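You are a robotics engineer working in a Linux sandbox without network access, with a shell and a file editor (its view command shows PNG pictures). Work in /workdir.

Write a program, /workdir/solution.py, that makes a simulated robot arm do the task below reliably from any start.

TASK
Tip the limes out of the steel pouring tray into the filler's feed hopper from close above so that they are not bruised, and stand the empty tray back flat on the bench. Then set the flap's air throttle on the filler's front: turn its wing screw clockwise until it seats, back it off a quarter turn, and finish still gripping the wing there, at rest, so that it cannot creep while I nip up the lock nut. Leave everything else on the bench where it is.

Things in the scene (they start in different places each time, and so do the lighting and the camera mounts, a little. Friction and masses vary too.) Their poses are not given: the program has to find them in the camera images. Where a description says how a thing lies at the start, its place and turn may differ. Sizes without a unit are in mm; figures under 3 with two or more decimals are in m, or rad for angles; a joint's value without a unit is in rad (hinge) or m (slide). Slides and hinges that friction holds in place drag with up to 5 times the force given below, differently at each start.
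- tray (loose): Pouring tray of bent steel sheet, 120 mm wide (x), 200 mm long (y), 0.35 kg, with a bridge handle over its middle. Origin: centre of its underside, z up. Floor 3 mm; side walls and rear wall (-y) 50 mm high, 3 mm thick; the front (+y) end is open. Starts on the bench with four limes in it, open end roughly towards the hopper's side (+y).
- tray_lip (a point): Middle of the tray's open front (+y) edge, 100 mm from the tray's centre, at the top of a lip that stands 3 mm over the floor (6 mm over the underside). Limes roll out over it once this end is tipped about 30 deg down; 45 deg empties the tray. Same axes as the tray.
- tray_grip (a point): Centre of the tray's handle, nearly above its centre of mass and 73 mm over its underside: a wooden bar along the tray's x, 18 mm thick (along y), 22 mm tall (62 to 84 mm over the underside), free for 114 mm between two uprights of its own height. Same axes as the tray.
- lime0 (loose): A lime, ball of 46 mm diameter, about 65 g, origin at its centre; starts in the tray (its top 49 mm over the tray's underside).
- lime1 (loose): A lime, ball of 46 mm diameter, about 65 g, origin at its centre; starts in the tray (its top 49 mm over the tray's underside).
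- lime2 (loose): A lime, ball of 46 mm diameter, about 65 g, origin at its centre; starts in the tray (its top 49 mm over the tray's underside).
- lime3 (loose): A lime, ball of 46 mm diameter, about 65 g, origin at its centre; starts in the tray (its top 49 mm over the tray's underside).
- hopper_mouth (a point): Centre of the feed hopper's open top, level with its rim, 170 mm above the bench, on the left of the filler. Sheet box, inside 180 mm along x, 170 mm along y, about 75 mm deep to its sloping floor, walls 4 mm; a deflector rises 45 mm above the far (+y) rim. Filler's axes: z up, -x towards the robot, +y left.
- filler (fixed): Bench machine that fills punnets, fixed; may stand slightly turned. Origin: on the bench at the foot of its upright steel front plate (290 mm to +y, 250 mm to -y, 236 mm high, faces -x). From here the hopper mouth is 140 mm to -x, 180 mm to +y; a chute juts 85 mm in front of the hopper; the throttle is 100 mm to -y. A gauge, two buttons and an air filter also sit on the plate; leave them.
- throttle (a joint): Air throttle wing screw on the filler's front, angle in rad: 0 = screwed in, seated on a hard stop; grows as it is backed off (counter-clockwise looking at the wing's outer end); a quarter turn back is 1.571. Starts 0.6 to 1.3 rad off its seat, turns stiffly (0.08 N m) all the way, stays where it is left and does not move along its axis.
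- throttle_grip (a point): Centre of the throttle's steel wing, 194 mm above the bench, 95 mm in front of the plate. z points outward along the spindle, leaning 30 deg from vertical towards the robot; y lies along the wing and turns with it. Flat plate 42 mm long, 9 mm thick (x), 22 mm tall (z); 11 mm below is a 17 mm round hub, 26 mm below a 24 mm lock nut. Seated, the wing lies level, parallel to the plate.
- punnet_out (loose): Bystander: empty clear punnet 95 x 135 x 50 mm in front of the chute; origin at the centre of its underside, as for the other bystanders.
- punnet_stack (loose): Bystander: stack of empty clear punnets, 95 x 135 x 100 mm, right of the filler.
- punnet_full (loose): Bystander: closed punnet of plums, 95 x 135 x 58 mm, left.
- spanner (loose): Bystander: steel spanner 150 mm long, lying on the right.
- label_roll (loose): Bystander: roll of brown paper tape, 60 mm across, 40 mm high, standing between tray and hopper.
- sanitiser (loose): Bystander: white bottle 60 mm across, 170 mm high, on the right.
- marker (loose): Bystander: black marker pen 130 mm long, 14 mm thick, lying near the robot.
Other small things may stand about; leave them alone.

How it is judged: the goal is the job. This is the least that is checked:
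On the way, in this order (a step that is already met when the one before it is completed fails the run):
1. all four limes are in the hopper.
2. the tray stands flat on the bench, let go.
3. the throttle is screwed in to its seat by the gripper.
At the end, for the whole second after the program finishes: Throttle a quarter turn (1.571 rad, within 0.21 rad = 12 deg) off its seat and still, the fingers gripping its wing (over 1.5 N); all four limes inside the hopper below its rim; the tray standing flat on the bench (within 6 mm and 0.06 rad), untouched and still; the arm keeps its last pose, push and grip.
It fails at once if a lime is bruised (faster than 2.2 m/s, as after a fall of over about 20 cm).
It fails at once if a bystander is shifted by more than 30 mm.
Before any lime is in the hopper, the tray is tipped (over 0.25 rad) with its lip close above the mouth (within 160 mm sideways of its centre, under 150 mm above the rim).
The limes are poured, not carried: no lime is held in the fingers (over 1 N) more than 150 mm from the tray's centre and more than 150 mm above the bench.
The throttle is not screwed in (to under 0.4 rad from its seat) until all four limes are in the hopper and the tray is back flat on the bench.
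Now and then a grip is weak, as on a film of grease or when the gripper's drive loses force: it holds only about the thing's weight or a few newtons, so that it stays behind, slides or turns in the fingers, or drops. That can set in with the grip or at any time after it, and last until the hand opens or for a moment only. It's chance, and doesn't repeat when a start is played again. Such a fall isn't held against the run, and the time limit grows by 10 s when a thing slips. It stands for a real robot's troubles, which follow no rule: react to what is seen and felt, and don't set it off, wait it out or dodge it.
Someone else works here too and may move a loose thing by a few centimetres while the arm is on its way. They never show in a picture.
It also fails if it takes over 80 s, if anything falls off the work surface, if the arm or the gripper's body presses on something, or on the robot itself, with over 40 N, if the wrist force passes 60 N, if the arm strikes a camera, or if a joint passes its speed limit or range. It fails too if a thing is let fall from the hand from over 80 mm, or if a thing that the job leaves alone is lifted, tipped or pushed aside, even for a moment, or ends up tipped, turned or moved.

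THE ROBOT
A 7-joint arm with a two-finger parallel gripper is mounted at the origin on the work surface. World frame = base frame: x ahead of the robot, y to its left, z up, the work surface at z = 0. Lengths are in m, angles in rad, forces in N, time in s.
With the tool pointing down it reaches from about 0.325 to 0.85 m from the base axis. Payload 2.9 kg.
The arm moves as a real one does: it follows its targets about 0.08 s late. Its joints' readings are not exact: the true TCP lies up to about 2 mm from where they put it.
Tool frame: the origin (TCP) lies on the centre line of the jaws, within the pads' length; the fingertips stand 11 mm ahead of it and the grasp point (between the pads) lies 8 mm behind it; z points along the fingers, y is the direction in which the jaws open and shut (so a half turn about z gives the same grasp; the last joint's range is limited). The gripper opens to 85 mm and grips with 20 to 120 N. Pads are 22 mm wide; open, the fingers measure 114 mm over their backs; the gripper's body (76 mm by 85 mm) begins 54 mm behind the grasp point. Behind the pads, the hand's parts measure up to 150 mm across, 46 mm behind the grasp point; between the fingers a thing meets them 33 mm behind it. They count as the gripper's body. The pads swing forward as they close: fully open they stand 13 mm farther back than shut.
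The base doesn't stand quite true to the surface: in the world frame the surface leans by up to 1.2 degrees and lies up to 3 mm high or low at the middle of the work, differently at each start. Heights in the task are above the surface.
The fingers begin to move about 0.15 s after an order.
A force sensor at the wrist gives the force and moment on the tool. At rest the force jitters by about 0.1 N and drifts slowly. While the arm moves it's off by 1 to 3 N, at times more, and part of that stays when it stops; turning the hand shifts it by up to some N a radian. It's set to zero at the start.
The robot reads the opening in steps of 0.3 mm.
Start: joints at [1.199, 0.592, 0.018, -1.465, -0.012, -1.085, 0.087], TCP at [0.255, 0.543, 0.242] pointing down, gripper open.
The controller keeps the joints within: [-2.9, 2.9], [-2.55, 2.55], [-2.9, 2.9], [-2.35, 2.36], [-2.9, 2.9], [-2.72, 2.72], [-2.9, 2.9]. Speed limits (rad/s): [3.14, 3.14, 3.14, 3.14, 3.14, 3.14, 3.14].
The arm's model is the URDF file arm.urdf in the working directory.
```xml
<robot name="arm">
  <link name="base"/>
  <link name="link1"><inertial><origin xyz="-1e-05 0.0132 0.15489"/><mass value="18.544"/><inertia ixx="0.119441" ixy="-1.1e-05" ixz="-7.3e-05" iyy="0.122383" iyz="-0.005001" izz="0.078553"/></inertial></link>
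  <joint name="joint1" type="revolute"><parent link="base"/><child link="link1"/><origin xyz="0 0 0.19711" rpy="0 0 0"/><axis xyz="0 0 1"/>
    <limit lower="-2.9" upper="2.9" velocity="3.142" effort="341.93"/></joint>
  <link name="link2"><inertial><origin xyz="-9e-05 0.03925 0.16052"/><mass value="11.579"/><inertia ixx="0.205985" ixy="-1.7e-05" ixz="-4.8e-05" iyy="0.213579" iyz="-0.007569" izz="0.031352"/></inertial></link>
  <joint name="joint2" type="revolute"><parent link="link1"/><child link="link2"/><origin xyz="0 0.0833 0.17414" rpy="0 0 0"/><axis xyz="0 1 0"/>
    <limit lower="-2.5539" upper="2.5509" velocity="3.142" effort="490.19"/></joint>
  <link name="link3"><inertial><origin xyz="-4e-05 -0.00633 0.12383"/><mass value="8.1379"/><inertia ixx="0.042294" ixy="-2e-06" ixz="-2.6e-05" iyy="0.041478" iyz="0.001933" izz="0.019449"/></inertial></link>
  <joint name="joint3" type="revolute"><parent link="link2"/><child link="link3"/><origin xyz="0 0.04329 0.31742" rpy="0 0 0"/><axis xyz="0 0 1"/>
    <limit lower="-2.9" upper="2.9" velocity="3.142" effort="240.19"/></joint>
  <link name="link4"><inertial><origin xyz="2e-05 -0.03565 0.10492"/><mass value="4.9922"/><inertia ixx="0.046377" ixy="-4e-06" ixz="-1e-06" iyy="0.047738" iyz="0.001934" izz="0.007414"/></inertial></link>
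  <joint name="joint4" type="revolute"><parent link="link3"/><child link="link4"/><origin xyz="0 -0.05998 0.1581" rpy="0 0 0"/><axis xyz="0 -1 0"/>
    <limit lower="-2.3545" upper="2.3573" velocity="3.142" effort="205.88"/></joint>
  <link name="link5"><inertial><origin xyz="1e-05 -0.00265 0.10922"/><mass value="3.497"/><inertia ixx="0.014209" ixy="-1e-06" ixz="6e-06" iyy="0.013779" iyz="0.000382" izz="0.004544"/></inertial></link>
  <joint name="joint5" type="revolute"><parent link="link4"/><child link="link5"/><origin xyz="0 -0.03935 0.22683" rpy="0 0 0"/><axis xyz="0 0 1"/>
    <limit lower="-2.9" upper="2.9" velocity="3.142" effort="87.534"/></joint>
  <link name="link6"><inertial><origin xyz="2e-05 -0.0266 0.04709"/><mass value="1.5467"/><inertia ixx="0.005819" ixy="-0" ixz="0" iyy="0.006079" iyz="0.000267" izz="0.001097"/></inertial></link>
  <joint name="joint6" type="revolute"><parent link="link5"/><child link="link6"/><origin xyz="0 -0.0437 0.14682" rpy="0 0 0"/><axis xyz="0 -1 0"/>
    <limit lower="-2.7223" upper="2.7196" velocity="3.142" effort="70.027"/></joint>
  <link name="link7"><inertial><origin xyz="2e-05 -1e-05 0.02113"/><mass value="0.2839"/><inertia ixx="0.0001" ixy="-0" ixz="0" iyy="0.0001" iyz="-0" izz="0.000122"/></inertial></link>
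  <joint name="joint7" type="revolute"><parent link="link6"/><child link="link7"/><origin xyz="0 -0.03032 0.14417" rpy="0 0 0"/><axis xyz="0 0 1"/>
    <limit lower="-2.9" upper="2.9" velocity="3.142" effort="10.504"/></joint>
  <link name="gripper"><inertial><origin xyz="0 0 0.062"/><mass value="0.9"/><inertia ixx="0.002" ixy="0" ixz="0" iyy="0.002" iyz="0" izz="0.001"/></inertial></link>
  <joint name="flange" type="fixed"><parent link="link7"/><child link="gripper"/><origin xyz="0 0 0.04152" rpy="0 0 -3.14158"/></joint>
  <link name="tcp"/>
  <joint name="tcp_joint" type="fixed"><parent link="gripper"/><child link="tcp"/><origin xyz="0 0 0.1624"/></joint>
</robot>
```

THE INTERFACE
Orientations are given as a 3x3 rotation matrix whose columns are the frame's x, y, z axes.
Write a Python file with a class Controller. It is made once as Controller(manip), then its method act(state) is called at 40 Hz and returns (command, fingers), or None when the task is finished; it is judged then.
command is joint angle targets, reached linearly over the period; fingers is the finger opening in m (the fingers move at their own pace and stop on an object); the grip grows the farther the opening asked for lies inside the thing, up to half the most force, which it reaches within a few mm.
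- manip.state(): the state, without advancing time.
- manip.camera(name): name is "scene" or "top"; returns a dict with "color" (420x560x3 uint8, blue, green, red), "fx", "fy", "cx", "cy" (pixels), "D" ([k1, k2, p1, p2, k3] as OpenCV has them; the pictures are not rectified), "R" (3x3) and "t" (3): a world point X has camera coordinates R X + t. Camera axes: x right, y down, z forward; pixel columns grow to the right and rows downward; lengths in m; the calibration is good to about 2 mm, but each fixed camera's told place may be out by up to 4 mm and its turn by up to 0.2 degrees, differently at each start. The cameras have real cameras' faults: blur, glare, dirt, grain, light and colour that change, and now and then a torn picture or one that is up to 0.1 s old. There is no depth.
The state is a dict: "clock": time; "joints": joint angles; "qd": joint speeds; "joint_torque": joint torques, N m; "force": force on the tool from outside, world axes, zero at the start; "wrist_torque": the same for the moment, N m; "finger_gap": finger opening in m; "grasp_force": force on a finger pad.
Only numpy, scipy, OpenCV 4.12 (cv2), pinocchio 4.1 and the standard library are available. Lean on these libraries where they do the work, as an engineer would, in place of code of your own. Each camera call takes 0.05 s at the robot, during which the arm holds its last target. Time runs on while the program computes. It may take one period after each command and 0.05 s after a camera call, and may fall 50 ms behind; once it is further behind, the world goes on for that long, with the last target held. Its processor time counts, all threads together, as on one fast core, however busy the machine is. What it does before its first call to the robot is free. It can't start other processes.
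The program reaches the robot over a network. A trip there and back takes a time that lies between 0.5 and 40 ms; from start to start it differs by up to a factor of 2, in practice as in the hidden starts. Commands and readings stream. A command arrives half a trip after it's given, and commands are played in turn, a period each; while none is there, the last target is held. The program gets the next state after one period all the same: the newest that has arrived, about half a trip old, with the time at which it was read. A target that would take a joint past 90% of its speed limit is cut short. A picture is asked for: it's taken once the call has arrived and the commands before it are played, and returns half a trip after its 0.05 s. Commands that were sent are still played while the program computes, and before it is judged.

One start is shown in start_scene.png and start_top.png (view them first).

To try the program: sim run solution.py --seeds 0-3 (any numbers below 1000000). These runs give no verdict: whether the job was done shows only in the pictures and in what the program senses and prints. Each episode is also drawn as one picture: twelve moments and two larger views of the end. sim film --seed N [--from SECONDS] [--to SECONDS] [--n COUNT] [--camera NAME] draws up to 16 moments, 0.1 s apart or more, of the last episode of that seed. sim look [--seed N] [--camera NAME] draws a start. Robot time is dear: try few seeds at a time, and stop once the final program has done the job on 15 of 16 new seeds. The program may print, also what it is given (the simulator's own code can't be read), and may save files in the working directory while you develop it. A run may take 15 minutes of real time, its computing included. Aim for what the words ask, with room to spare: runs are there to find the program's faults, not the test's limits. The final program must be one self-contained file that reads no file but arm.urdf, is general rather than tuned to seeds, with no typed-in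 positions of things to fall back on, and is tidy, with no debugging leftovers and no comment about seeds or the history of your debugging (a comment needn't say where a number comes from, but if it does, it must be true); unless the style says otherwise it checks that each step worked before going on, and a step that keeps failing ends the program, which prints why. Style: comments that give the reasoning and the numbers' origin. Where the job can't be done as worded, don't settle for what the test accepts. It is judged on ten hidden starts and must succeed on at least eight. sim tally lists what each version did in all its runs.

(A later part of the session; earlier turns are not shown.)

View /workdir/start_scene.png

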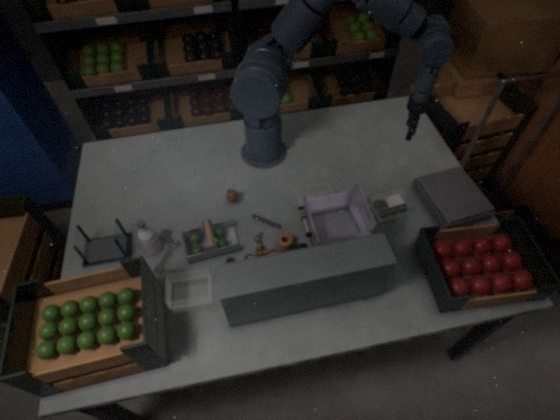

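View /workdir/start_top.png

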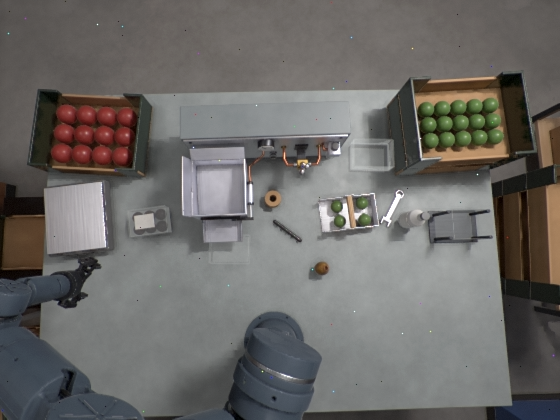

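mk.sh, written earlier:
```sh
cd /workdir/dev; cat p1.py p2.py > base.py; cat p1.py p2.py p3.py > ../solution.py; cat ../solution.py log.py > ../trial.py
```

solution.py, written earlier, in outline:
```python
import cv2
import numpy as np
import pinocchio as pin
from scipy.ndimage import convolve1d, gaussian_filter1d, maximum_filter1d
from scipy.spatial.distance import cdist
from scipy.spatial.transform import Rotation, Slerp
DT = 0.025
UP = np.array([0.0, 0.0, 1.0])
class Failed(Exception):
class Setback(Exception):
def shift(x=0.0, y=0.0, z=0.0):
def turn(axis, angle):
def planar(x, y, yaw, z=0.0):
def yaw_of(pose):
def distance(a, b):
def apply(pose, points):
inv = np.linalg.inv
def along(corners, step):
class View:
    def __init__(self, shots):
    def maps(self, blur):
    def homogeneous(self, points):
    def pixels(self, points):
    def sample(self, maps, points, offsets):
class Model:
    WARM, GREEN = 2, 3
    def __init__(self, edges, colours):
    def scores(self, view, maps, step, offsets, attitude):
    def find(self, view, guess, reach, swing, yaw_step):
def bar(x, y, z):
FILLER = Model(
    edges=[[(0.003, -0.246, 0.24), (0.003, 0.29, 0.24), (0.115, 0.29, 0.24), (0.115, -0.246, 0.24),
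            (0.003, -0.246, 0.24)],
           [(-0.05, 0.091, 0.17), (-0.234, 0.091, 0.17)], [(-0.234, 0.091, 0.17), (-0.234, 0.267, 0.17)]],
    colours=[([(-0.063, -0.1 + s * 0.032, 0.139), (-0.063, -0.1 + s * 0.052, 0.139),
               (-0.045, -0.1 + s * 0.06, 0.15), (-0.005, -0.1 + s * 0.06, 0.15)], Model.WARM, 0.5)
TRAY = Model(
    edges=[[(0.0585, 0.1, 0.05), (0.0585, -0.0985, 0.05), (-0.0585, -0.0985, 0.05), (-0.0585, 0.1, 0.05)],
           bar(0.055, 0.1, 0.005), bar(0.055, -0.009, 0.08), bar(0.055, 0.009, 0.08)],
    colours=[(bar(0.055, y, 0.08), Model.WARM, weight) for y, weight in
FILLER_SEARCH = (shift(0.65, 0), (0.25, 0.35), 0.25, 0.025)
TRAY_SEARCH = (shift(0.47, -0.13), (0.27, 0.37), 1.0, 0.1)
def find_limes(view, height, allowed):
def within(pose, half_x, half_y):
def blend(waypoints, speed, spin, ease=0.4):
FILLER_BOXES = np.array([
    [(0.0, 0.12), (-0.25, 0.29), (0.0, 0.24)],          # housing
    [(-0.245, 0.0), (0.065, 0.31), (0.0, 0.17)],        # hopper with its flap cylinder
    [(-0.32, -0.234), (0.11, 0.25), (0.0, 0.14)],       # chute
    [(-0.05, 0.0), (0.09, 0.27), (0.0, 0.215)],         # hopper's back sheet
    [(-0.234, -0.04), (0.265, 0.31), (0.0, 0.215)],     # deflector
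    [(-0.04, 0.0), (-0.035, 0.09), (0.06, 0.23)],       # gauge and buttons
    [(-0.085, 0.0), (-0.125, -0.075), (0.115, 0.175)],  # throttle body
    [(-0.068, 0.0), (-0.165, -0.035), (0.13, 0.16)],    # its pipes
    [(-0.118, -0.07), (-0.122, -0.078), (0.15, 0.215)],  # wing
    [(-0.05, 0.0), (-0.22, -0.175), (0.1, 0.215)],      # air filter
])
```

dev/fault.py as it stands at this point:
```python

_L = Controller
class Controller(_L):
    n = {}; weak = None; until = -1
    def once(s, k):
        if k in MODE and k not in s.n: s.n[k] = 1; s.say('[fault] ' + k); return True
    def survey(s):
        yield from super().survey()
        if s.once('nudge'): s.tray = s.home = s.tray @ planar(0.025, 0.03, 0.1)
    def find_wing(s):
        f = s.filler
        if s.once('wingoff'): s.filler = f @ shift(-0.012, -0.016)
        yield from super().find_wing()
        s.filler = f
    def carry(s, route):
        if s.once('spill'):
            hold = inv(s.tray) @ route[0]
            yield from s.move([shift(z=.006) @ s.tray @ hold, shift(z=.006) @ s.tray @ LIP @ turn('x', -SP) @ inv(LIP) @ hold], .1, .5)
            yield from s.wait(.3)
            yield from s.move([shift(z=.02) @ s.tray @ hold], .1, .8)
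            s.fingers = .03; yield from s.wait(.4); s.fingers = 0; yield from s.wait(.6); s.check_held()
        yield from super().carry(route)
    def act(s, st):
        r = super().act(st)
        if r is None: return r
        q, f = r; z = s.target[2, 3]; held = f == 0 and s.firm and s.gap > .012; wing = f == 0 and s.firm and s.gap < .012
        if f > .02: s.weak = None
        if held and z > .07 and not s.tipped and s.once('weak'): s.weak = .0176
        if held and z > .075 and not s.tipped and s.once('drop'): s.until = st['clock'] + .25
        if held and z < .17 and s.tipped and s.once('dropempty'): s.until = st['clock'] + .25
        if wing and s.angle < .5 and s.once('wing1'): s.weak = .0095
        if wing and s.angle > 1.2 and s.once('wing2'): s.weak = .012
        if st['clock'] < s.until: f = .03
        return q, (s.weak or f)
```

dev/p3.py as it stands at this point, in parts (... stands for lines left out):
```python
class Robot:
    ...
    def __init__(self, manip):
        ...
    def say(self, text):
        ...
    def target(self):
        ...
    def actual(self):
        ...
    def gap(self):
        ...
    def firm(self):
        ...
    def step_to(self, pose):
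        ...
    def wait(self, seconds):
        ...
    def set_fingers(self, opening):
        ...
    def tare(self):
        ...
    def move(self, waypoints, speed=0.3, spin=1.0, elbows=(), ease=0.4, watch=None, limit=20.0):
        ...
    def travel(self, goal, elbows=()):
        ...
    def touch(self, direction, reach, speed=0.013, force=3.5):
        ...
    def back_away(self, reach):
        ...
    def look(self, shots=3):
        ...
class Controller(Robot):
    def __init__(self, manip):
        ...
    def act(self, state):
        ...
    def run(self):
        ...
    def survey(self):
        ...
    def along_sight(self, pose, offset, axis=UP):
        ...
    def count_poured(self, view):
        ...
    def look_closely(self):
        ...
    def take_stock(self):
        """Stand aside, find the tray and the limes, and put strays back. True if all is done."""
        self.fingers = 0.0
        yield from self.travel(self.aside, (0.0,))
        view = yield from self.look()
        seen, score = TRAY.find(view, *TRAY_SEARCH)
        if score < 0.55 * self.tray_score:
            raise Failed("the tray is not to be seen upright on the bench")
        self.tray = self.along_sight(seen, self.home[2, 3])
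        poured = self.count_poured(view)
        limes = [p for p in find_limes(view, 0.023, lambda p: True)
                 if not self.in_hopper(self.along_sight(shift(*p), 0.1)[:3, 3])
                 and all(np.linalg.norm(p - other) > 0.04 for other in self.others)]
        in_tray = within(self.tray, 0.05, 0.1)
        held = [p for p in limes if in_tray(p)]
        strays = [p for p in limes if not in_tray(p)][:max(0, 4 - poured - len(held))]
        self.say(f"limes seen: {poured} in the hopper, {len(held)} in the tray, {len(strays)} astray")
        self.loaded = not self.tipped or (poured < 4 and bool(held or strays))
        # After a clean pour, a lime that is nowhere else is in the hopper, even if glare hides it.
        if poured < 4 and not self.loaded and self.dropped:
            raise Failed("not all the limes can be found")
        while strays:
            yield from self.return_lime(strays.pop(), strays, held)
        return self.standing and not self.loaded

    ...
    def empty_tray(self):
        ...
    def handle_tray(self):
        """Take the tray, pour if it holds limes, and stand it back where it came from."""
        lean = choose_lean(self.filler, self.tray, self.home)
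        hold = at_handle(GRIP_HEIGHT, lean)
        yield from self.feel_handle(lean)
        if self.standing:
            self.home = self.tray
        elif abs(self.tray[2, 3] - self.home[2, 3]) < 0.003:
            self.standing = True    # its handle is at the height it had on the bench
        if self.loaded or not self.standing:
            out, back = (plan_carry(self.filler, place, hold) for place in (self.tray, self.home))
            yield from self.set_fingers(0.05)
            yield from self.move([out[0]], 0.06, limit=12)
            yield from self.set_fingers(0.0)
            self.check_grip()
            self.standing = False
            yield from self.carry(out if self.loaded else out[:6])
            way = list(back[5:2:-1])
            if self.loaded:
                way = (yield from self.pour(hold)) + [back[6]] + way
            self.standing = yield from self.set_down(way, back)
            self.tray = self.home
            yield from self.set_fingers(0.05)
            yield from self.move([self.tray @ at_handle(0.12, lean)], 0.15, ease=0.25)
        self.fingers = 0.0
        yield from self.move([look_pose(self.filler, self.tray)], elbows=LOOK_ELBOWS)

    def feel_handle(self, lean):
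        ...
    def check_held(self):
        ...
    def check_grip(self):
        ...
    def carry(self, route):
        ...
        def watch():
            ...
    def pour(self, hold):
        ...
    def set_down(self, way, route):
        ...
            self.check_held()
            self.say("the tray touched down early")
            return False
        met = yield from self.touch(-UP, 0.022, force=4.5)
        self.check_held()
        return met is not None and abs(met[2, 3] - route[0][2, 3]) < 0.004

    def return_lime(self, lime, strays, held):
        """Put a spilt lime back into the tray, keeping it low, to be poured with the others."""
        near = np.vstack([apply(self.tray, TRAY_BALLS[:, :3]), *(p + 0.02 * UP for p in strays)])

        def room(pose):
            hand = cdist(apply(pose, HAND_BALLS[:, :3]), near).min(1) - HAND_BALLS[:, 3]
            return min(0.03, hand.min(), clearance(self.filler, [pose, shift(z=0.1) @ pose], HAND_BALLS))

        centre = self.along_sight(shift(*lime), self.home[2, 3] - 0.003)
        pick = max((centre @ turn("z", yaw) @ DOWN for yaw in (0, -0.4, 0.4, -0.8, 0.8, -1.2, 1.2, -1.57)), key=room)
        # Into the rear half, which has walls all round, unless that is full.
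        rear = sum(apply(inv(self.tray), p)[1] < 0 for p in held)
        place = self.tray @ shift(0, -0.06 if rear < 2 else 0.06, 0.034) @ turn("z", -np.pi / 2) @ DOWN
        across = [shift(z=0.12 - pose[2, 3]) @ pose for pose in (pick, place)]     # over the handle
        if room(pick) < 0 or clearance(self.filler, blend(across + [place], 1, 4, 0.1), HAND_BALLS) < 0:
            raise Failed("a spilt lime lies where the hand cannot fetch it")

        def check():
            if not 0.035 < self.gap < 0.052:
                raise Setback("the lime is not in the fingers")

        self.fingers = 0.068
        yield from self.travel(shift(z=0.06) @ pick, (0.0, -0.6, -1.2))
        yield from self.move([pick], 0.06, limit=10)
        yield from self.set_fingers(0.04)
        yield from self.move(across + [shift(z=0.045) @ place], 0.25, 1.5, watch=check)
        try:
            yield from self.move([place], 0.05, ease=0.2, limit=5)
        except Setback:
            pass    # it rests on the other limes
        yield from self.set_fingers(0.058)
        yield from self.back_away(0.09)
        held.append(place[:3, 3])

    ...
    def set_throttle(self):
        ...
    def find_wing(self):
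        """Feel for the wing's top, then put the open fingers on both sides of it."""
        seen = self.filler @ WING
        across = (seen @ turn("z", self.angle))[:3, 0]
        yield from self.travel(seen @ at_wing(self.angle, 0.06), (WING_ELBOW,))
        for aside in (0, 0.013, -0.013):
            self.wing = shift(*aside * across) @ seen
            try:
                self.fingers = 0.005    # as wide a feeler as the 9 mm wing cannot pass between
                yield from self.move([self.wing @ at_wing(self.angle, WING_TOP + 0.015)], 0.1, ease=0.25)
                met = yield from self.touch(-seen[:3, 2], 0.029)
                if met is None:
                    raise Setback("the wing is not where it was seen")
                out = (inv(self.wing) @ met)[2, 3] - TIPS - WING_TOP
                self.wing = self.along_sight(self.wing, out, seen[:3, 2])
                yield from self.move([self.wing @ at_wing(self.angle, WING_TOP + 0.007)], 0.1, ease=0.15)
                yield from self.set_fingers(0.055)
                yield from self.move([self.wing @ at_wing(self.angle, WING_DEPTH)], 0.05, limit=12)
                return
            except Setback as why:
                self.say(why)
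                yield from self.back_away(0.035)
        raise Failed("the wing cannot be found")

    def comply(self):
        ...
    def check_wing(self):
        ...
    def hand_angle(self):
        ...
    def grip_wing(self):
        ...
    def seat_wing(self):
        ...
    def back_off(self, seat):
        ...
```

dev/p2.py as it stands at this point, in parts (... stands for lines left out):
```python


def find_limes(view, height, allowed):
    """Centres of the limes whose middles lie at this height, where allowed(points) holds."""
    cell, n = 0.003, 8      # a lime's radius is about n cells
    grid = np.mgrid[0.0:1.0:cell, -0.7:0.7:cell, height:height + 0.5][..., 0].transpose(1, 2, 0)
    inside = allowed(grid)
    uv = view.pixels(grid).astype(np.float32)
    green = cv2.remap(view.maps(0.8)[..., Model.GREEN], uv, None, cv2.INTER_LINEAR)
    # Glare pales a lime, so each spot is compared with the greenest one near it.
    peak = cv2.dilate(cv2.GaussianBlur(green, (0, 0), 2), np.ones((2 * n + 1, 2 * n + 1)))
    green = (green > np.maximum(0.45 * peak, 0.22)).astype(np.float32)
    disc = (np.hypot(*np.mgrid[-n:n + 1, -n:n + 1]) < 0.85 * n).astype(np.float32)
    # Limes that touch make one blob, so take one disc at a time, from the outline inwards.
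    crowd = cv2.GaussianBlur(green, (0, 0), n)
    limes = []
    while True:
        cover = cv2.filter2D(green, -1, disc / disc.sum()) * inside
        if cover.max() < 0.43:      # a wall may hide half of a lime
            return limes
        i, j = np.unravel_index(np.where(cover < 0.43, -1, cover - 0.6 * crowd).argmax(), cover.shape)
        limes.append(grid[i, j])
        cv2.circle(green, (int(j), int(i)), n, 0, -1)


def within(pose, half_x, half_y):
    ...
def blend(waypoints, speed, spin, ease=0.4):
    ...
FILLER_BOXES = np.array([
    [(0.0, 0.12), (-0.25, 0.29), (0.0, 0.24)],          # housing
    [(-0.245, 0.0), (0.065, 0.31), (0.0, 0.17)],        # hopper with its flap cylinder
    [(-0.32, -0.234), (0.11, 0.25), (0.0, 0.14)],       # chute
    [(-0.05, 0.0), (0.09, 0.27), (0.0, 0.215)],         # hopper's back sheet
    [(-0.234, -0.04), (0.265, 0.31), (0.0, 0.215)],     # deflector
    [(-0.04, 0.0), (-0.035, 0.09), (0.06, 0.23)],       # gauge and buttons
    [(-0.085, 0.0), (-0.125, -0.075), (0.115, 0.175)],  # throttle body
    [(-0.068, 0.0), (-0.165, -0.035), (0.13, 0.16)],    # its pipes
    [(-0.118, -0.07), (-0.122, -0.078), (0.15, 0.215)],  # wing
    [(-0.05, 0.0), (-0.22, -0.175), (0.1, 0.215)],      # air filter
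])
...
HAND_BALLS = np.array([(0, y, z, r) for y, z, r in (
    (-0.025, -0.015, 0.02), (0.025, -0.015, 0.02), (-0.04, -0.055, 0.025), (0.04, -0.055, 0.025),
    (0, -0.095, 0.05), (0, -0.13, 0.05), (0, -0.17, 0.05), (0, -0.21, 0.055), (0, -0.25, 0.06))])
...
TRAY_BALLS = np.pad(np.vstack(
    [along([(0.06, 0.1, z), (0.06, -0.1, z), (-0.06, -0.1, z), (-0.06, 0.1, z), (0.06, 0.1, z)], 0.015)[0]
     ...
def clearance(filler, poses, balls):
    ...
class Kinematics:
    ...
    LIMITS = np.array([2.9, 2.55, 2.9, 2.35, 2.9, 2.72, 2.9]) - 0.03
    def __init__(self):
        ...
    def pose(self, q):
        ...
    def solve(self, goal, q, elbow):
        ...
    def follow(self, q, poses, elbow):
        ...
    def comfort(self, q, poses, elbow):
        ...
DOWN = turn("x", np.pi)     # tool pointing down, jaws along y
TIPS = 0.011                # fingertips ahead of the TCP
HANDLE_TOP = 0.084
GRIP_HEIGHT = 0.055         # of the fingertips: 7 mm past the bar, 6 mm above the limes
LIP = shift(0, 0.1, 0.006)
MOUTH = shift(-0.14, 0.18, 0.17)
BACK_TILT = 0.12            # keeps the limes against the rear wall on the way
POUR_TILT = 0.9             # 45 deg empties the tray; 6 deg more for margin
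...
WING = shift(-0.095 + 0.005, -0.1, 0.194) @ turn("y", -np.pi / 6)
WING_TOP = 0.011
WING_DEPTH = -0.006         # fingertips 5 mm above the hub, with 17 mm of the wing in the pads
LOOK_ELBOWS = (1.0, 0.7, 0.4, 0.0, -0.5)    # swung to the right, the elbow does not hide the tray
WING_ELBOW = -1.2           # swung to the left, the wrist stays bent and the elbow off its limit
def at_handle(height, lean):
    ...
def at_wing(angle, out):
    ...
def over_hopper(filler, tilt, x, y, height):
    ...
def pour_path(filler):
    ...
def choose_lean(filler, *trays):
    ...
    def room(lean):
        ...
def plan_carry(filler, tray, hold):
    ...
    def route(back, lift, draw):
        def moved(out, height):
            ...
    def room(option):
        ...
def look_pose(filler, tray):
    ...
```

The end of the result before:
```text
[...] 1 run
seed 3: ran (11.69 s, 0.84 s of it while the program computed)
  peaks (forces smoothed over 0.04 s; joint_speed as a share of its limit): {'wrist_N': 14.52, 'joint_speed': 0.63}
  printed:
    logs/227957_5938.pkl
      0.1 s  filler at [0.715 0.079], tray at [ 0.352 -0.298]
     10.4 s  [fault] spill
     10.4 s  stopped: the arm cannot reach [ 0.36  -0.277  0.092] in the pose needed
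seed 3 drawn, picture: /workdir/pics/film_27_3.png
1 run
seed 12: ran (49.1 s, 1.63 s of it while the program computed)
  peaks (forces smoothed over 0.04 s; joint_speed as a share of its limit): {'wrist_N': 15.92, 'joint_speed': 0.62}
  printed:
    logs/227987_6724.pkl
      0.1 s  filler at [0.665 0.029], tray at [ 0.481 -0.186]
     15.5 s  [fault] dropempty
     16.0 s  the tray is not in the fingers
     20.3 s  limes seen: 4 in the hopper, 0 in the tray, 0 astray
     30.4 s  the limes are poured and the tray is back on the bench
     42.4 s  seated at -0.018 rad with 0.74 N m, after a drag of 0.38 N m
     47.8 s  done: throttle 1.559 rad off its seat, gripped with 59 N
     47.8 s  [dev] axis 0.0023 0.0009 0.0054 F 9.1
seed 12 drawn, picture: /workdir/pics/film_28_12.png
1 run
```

```bash
cd /workdir; cat > dev/mock.py <<'E'
import sys;sys.path.insert(0,'/workdir')
from solution import *
import solution as S
rng=np.random.default_rng(int(sys.argv[1]));q0=np.array([1.199, 0.592, 0.018, -1.465, -0.012, -1.085, 0.087])
class C(Controller):
    def say(s,t): s.last=t
    def survey(s):
        s.aside=s.target;s.filler=s.F;s.tray=s.home=s.T;s.eye=np.array([.31,0,1.28]);yield
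    def look_closely(s): yield
    def count_poured(s,v): return 4
    def check_held(s): pass
    def check_grip(s): pass
    def check_wing(s): pass
    def touch(s,d,reach,speed=0,force=0):
        yield from s.move([shift(*d*(.0155 if force==0 else .01))@s.target]);return s.target
    def seat_wing(s):
        yield from s.move([s.wing@at_wing(-.25,WING_DEPTH)]);s.angle=-.25;return 0.
    def empty_tray(s):
        yield from super().empty_tray()
        if s.extra: yield from s.travel(s.aside,(0.,));yield from s.travel(look_pose(s.filler,s.tray),LOOK_ELBOWS)
R=[];n=0
while n<60:
    e=lambda a,b:rng.choice([a,b,rng.uniform(a,b)])
    f=planar(e(.545,.735),e(-.035,.145),e(-.13,.13));t=planar(e(.33,.57),e(-.36,-.11),e(-.68,.55));r=inv(f)@t
    if np.hypot(*t[:2,3])<.42 or clearance(f,[t],TRAY_BALLS)<.012 or r[0,3]>-.08 or r[1,3]>-.16: continue
    n+=1;c=C(None);c.F,c.T,c.extra=f,t,n%2;q=q0;Q=[];k=0
    while True:
        o=c.act(dict(clock=k*DT,joints=q,force=np.zeros(3),wrist_torque=np.zeros(3),finger_gap=c.fingers,grasp_force=60));k+=1
        if o is None: break
        q=o[0];Q.append(q)
    Q=np.array(Q);P=[c.kin.pose(q) for q in Q[::4]];cl=clearance(f,[p for p in P if distance(p,f@WING)>.07],HAND_BALLS)
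    R.append([k*DT,abs(np.diff(Q,axis=0)).max()/DT,abs(Q[:,3]).max(),abs(Q[:,5]).min(),cl])
    if not c.last.startswith('done') or cl<.008: print(c.last,round(k*DT,1),f[:2,3].round(2),round(yaw_of(f),2),t[:2,3].round(2),round(yaw_of(t),2),r[:2,3].round(2),round(cl,3))
print(np.min(R,0).round(3),np.max(R,0).round(3))
E
for i in 1 2 3; do OMP_NUM_THREADS=1 python3 dev/mock.py $i > /tmp/m$i 2>&1 & done; sim run fc.py --seeds 19; wait; cat /tmp/m[123]
```

```text
seed 19: ran (11.79 s, 1.08 s of it while the program computed)
  peaks (forces smoothed over 0.04 s; joint_speed as a share of its limit): {'wrist_N': 14.85, 'joint_speed': 0.51}
  printed:
    logs/228117_8543.pkl
      0.1 s  filler at [0.69  0.119], tray at [ 0.445 -0.331]
     10.5 s  [fault] spill
     10.5 s  stopped: the arm cannot reach [ 0.448 -0.311  0.089] in the pose needed
seed 19 drawn, picture: /workdir/pics/film_29_19.png
1 run
[3.180e+01 1.922e+00 1.915e+00 3.570e-01 2.800e-02] [4.170e+01 2.003e+00 2.236e+00 7.480e-01 3.400e-02]
[31.7    1.726  1.908  0.344  0.033] [4.2675e+01 2.0040e+00 2.1490e+00 7.4800e-01 3.4000e-02]
[3.1825e+01 1.6850e+00 1.8970e+00 3.0100e-01 2.7000e-02] [4.3025e+01 2.0080e+00 2.1920e+00 7.4800e-01 3.4000e-02]
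```

```bash
cd /workdir; sed -i 's/@ inv(LIP) @ hold\], .1, .5)/@ inv(LIP) @ hold], .1, .25, (-1.0,))/; s/yield from s.wait(.3)/yield from s.wait(.0)/' dev/fault.py; (cat trial.py; echo "MODE=['spill']; SP=0.3"; cat dev/fault.py) > fc.py; sim run fc.py --seeds 27
```

```text
seed 27: ran (23.0 s, 1.87 s of it while the program computed)
  peaks (forces smoothed over 0.04 s; joint_speed as a share of its limit): {'wrist_N': 12.62, 'joint_speed': 0.49}
  printed:
    logs/228161_9823.pkl
      0.1 s  filler at [0.681 0.127], tray at [ 0.56  -0.298]
     10.3 s  [fault] spill
     16.3 s  the grip on the tray is weak or askew
     20.8 s  limes seen: 0 in the hopper, 0 in the tray, 3 astray
     20.8 s  stopped: a spilt lime lies where the hand cannot fetch it
seed 27 drawn, picture: /workdir/pics/film_30_27.png
1 run
```

```bash
cd /workdir; python3 dev/plot.py logs/228161_9823.pkl
```

View /tmp/b.png

View /workdir/pics/film_30_27.png

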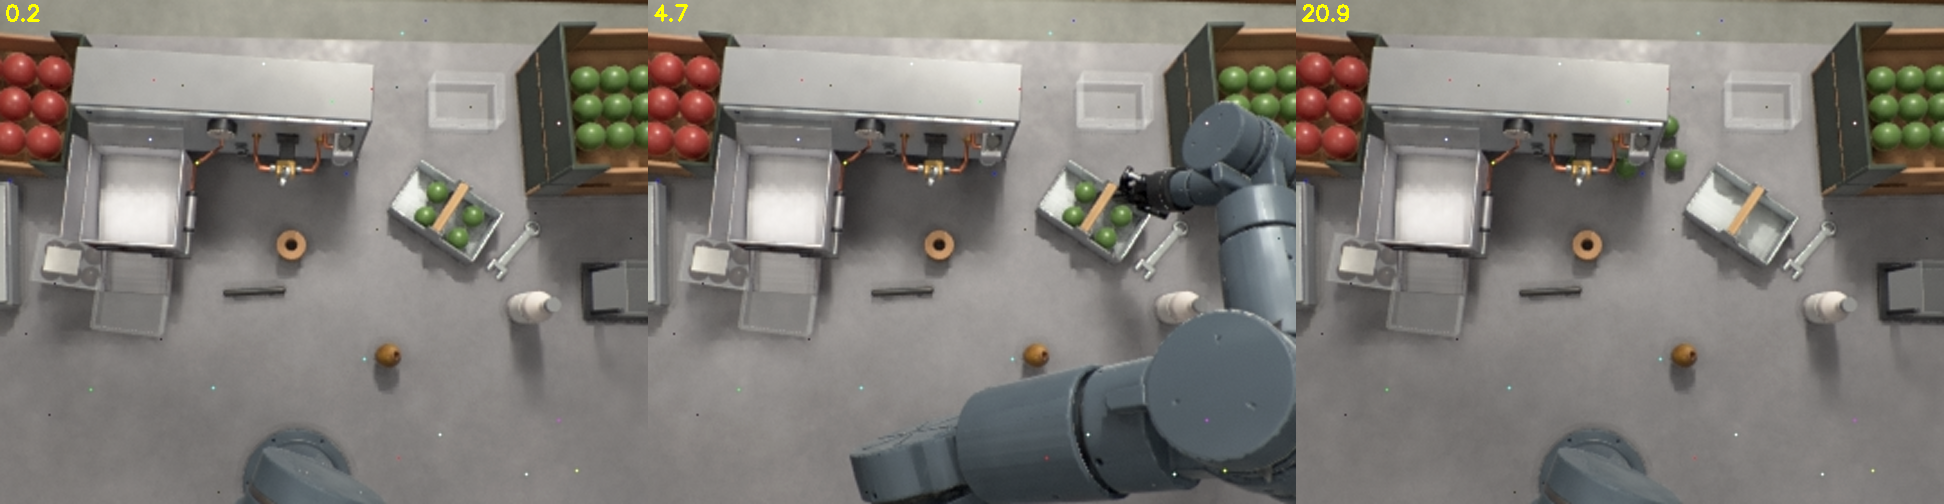

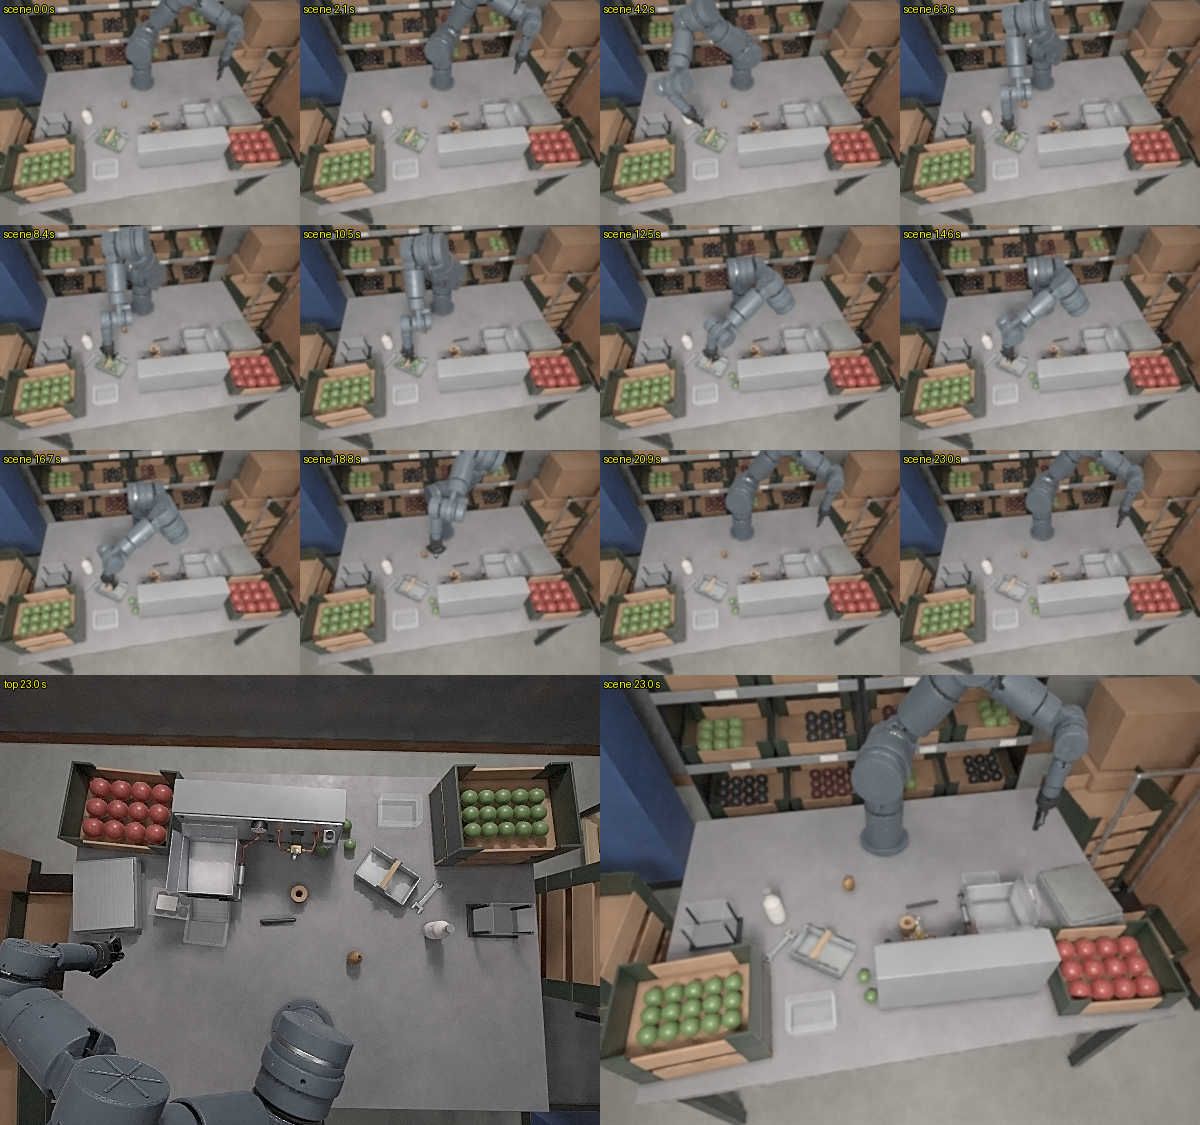

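```bash
cd /workdir; python3 - <<'E'
s=open('dev/p3.py').read()
s=s.replace('''        pick = max((centre @ turn("z", yaw) @ DOWN for yaw in (0, -0.4, 0.4, -0.8, 0.8, -1.2, 1.2, -1.57)), key=room)
''','''        attitudes = [turn("z", yaw) for yaw in (0, -0.4, 0.4, -0.8, 0.8, -1.2, 1.2, -1.57)] + [turn("y", -0.45)]
        pick = max((centre @ attitude @ DOWN for attitude in attitudes), key=room)
''')
open('dev/p3.py','w').write(s)
E
sh dev/mk.sh; (cat trial.py; echo "MODE=['spill']; SP=0.22"; cat dev/fault.py) > fc.py; sim run fc.py --seeds 19
```

```text
seed 19: ran (72.73 s, 3.75 s of it while the program computed)
  peaks (forces smoothed over 0.04 s; joint_speed as a share of its limit): {'wrist_N': 45.26, 'joint_speed': 0.63}
  printed:
    logs/228295_11327.pkl
      0.1 s  filler at [0.69  0.119], tray at [ 0.445 -0.331]
     10.4 s  [fault] spill
     22.8 s  the tray touched down early
     29.0 s  limes seen: 0 in the hopper, 0 in the tray, 4 astray
     44.4 s  the hand met something
     48.2 s  limes seen: 0 in the hopper, 1 in the tray, 3 astray
     53.2 s  the hand met something
     57.6 s  limes seen: 0 in the hopper, 1 in the tray, 3 astray
     62.3 s  the hand met something
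     66.0 s  limes seen: 0 in the hopper, 1 in the tray, 3 astray
     70.3 s  the hand met something
     71.4 s  stopped: the tray could not be emptied and stood back
seed 19 drawn, picture: /workdir/pics/film_31_19.png
1 run
```

```bash
cd /workdir; python3 dev/plot.py logs/228295_11327.pkl 9 56
```

View /tmp/b.png

View /tmp/a.png

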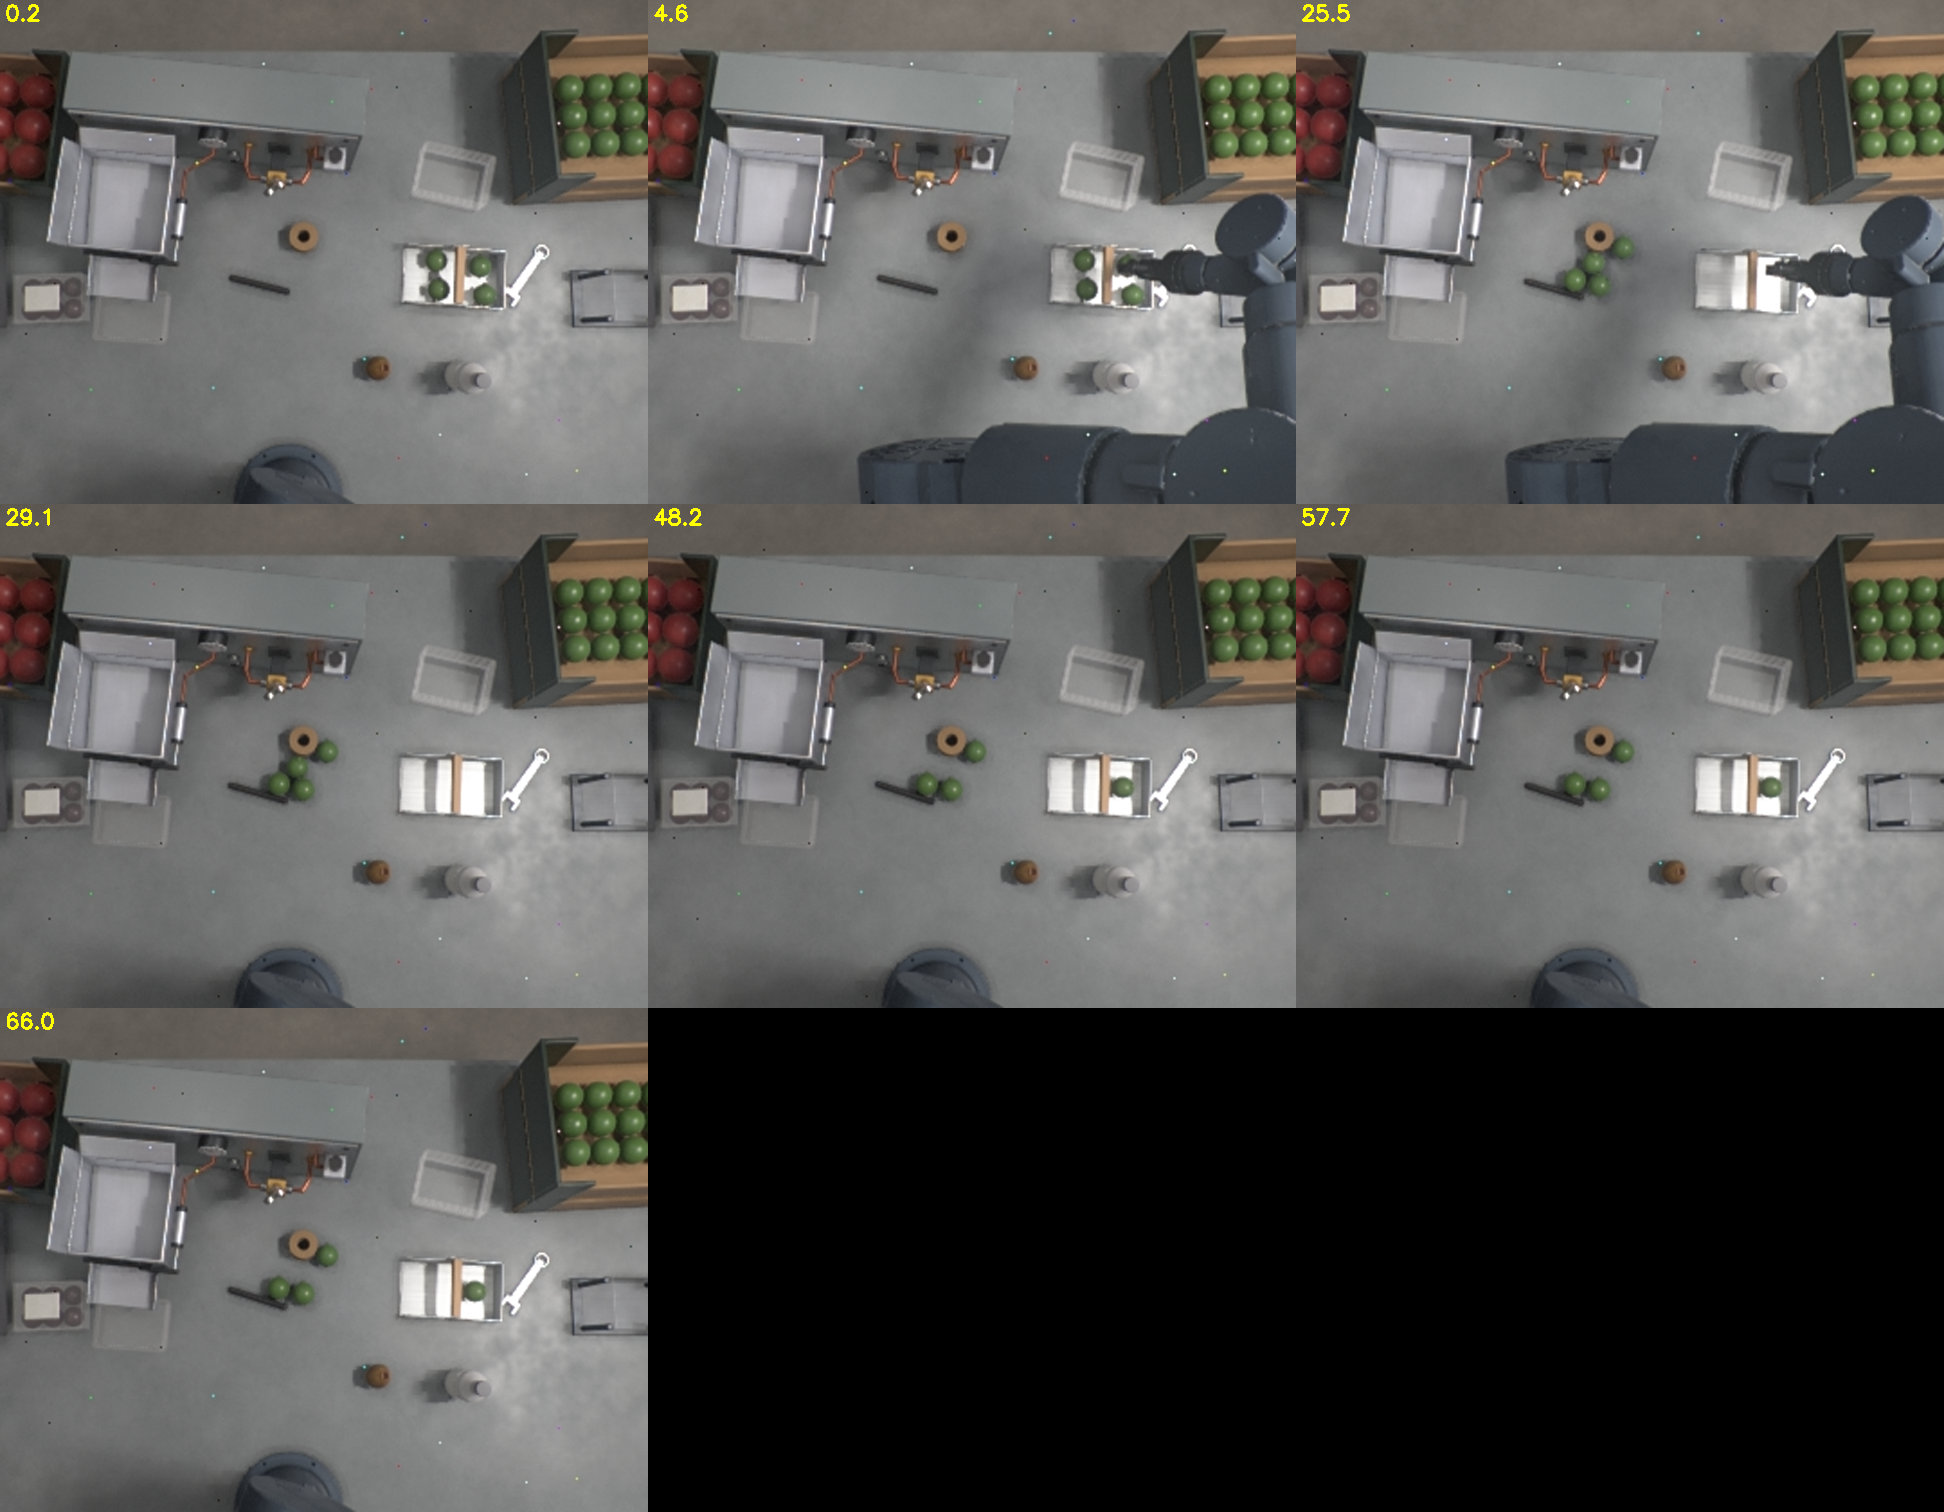

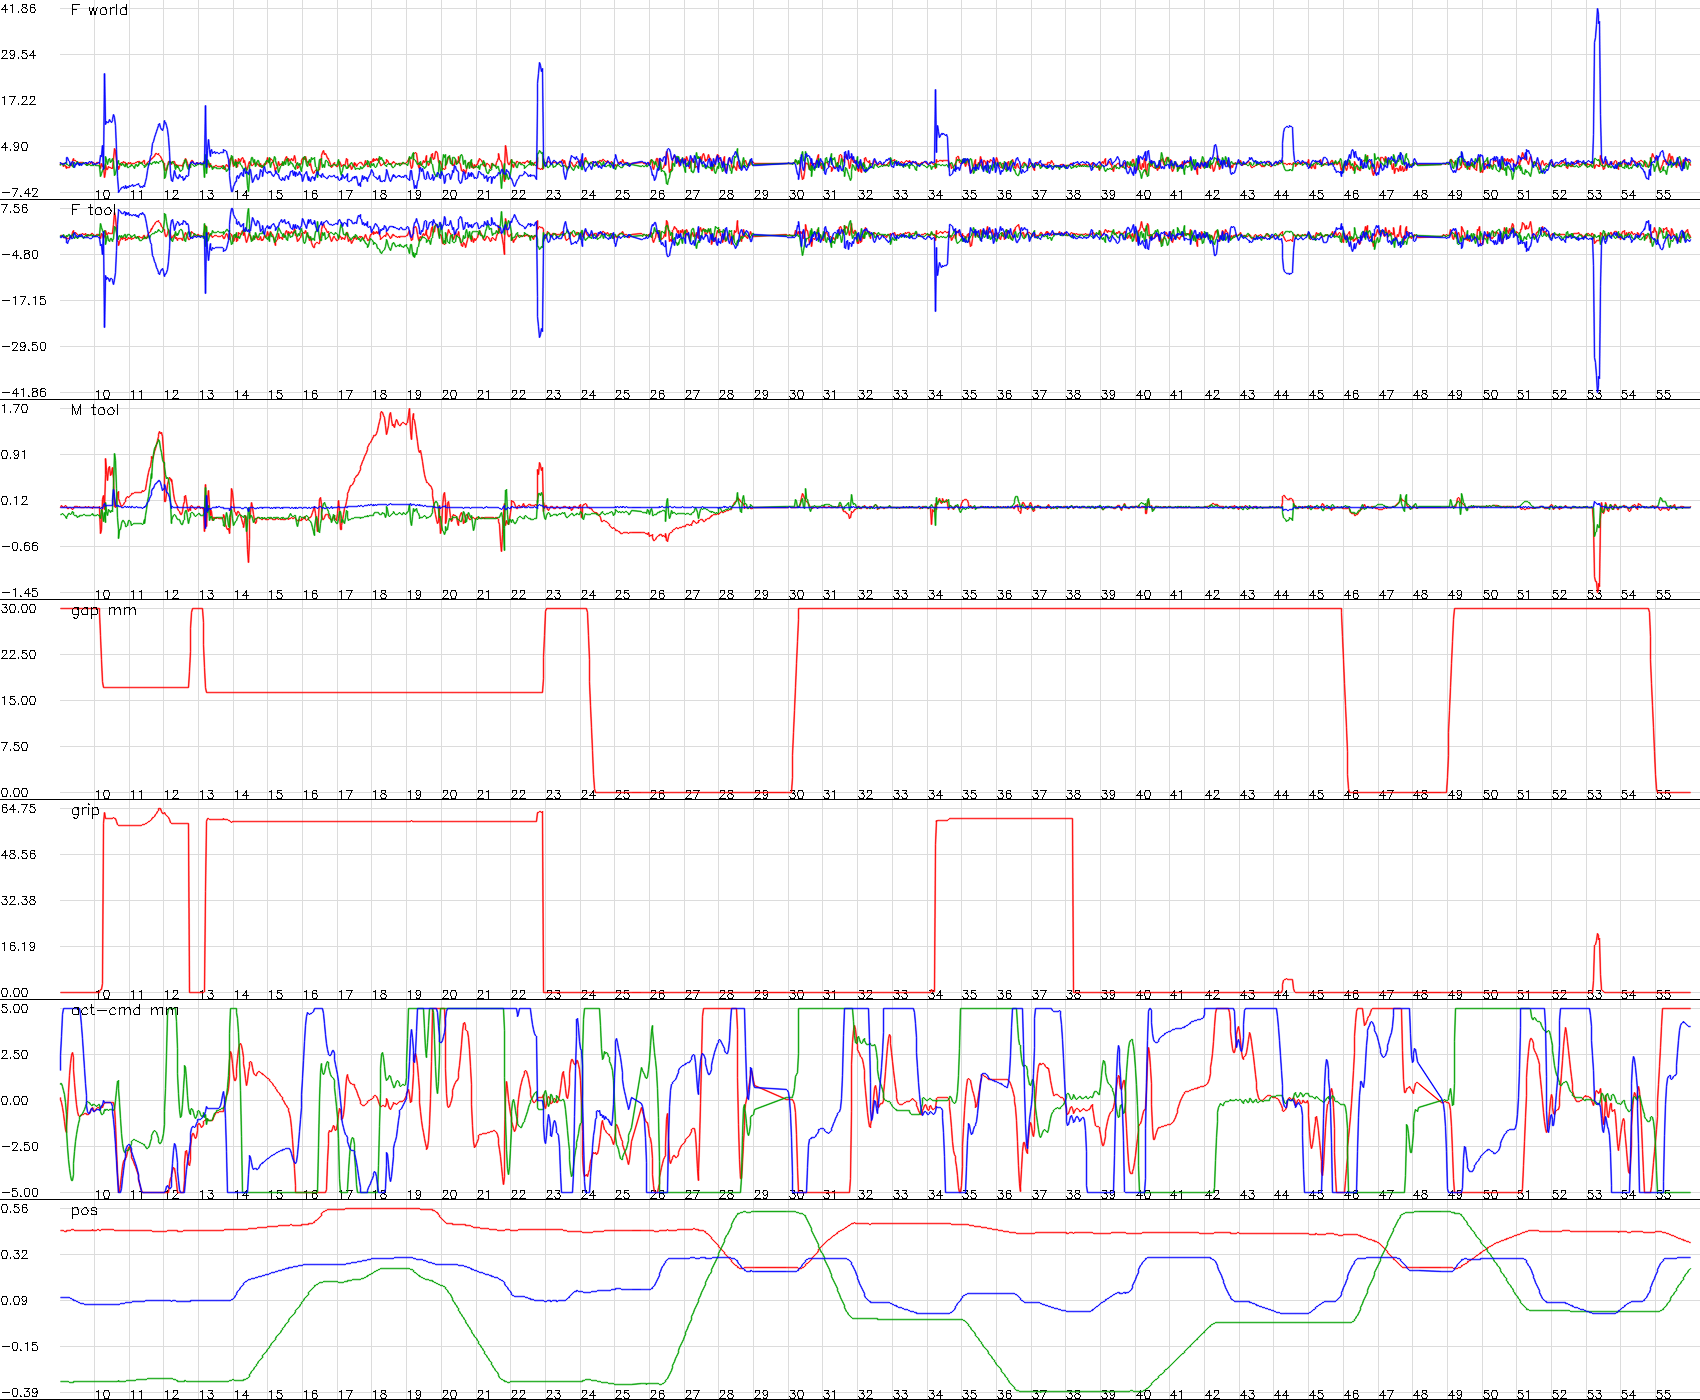

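```bash
cd /workdir; python3 - <<'E'
s=open('dev/p2.py').read()
a=s.index("def find_limes");b=s.index("    # Glare pales")
s=s[:a]+'''CELL = 0.003


def plan_view(view, image, height):
    """A grid of world points over the bench at this height, and the image's values at them."""
    grid = np.mgrid[0.0:1.0:CELL, -0.7:0.7:CELL, height:height + 0.5][..., 0].transpose(1, 2, 0)
    return grid, cv2.remap(image, view.pixels(grid).astype(np.float32), None, cv2.INTER_LINEAR)


def find_clutter(view, spot):
    """Points on dark or coloured things within 90 mm of a spot, other than the lime lying there."""
    grid, seen = plan_view(view, np.dstack([view.image.sum(2), view.maps(0.8)[..., 2:].max(2)]), 0.023)
    away = np.linalg.norm(grid[..., :2] - spot[:2], axis=-1)
    ring = (away > 0.03) & (away < 0.09)
    return grid[ring & ((seen[..., 0] < 0.6 * np.median(seen[ring, 0])) | (seen[..., 1] > 0.45))]


def find_limes(view, height, allowed):
    """Centres of the limes whose middles lie at this height, where allowed(points) holds."""
    n = round(0.023 / CELL)     # a lime's radius
    grid, green = plan_view(view, view.maps(0.8)[..., Model.GREEN], height)
    inside = allowed(grid)
'''+s[b:]
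open('dev/p2.py','w').write(s)
s=open('dev/p3.py').read()
a=s.index("    def return_lime");b=s.index("        # Into the rear half")
s=s[:a]+'''    def return_lime(self, lime, clutter, held):
        """Put a spilt lime back into the tray, keeping it low, to be poured with the others."""
        tray = apply(self.tray, TRAY_BALLS[:, :3])

        def room(pose):
            hand = cdist(apply(pose, HAND_BALLS[:, :3]), tray).min(1) - HAND_BALLS[:, 3]
            return min(hand.min(), clearance(self.filler, [pose, shift(z=0.1) @ pose], HAND_BALLS))

        def finger_room(pose):
            tips = apply(pose, [(x, y, 0) for x in (-0.008, 0.008) for y in (-0.037, 0.037)])
            return cdist(tips, clutter).min(initial=0.025)

        centre = self.along_sight(shift(*lime), self.home[2, 3])
        attitudes = [turn("z", yaw) for yaw in sorted(np.arange(-6, 6) * np.pi / 12, key=abs)] + [turn("y", -0.45)]
        pick = max((centre @ a @ DOWN for a in attitudes), key=lambda p: min(room(p), finger_room(p)))
'''+s[b:]
s=s.replace('''        while strays:
            yield from self.return_lime(strays.pop(), strays, held)
''','''        for lime in strays:
            yield from self.return_lime(lime, find_clutter(view, lime), held)
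''')
s=s.replace('''        self.fingers = 0.068
        yield from self.travel(shift(z=0.06) @ pick, (0.0, -0.6, -1.2))
        yield from self.move([pick], 0.06, limit=10)
        yield from self.set_fingers(0.04)
''','''        self.fingers = 0.064
        yield from self.travel(shift(z=0.045) @ pick, (0.0, -0.6, -1.2))
        yield from self.move([pick], 0.04, ease=0.2, limit=6)
        yield from self.set_fingers(0.043)
''')
s=s.replace("self.move([out[0]], 0.06, limit=12)","self.move([out[0]], 0.05, ease=0.25, limit=9)").replace("WING_DEPTH)], 0.05, limit=12)","WING_DEPTH)], 0.04, ease=0.25, limit=9)")
open('dev/p3.py','w').write(s)
E
sh dev/mk.sh; sed -i 's/s.move(\[shift(z=.02) @ s.tray @ hold\], .1, .8)/s.move([shift(z=.04) @ s.tray @ hold], .1, .8)/' dev/fault.py; (cat trial.py; echo "MODE=['spill']; SP=0.16"; cat dev/fault.py) > fc.py; sim run fc.py --seeds 19
```

```text
seed 19: stopped at 90.00 s: out of time (90.0 s, 2.41 s of it while the program computed)
  peaks (forces smoothed over 0.04 s; joint_speed as a share of its limit): {'wrist_N': 37.78, 'joint_speed': 0.63}
  printed:
    logs/228494_13461.pkl
      0.1 s  filler at [0.69  0.119], tray at [ 0.445 -0.331]
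     10.4 s  [fault] spill
     13.4 s  the tray is not in the fingers
     17.9 s  limes seen: 0 in the hopper, 0 in the tray, 4 astray
     65.3 s  the handle is not where it was seen
     69.6 s  limes seen: 0 in the hopper, 3 in the tray, 1 astray
     88.4 s  the handle is not where it was seen
seed 19 drawn, picture: /workdir/pics/film_32_19.png
1 run
```

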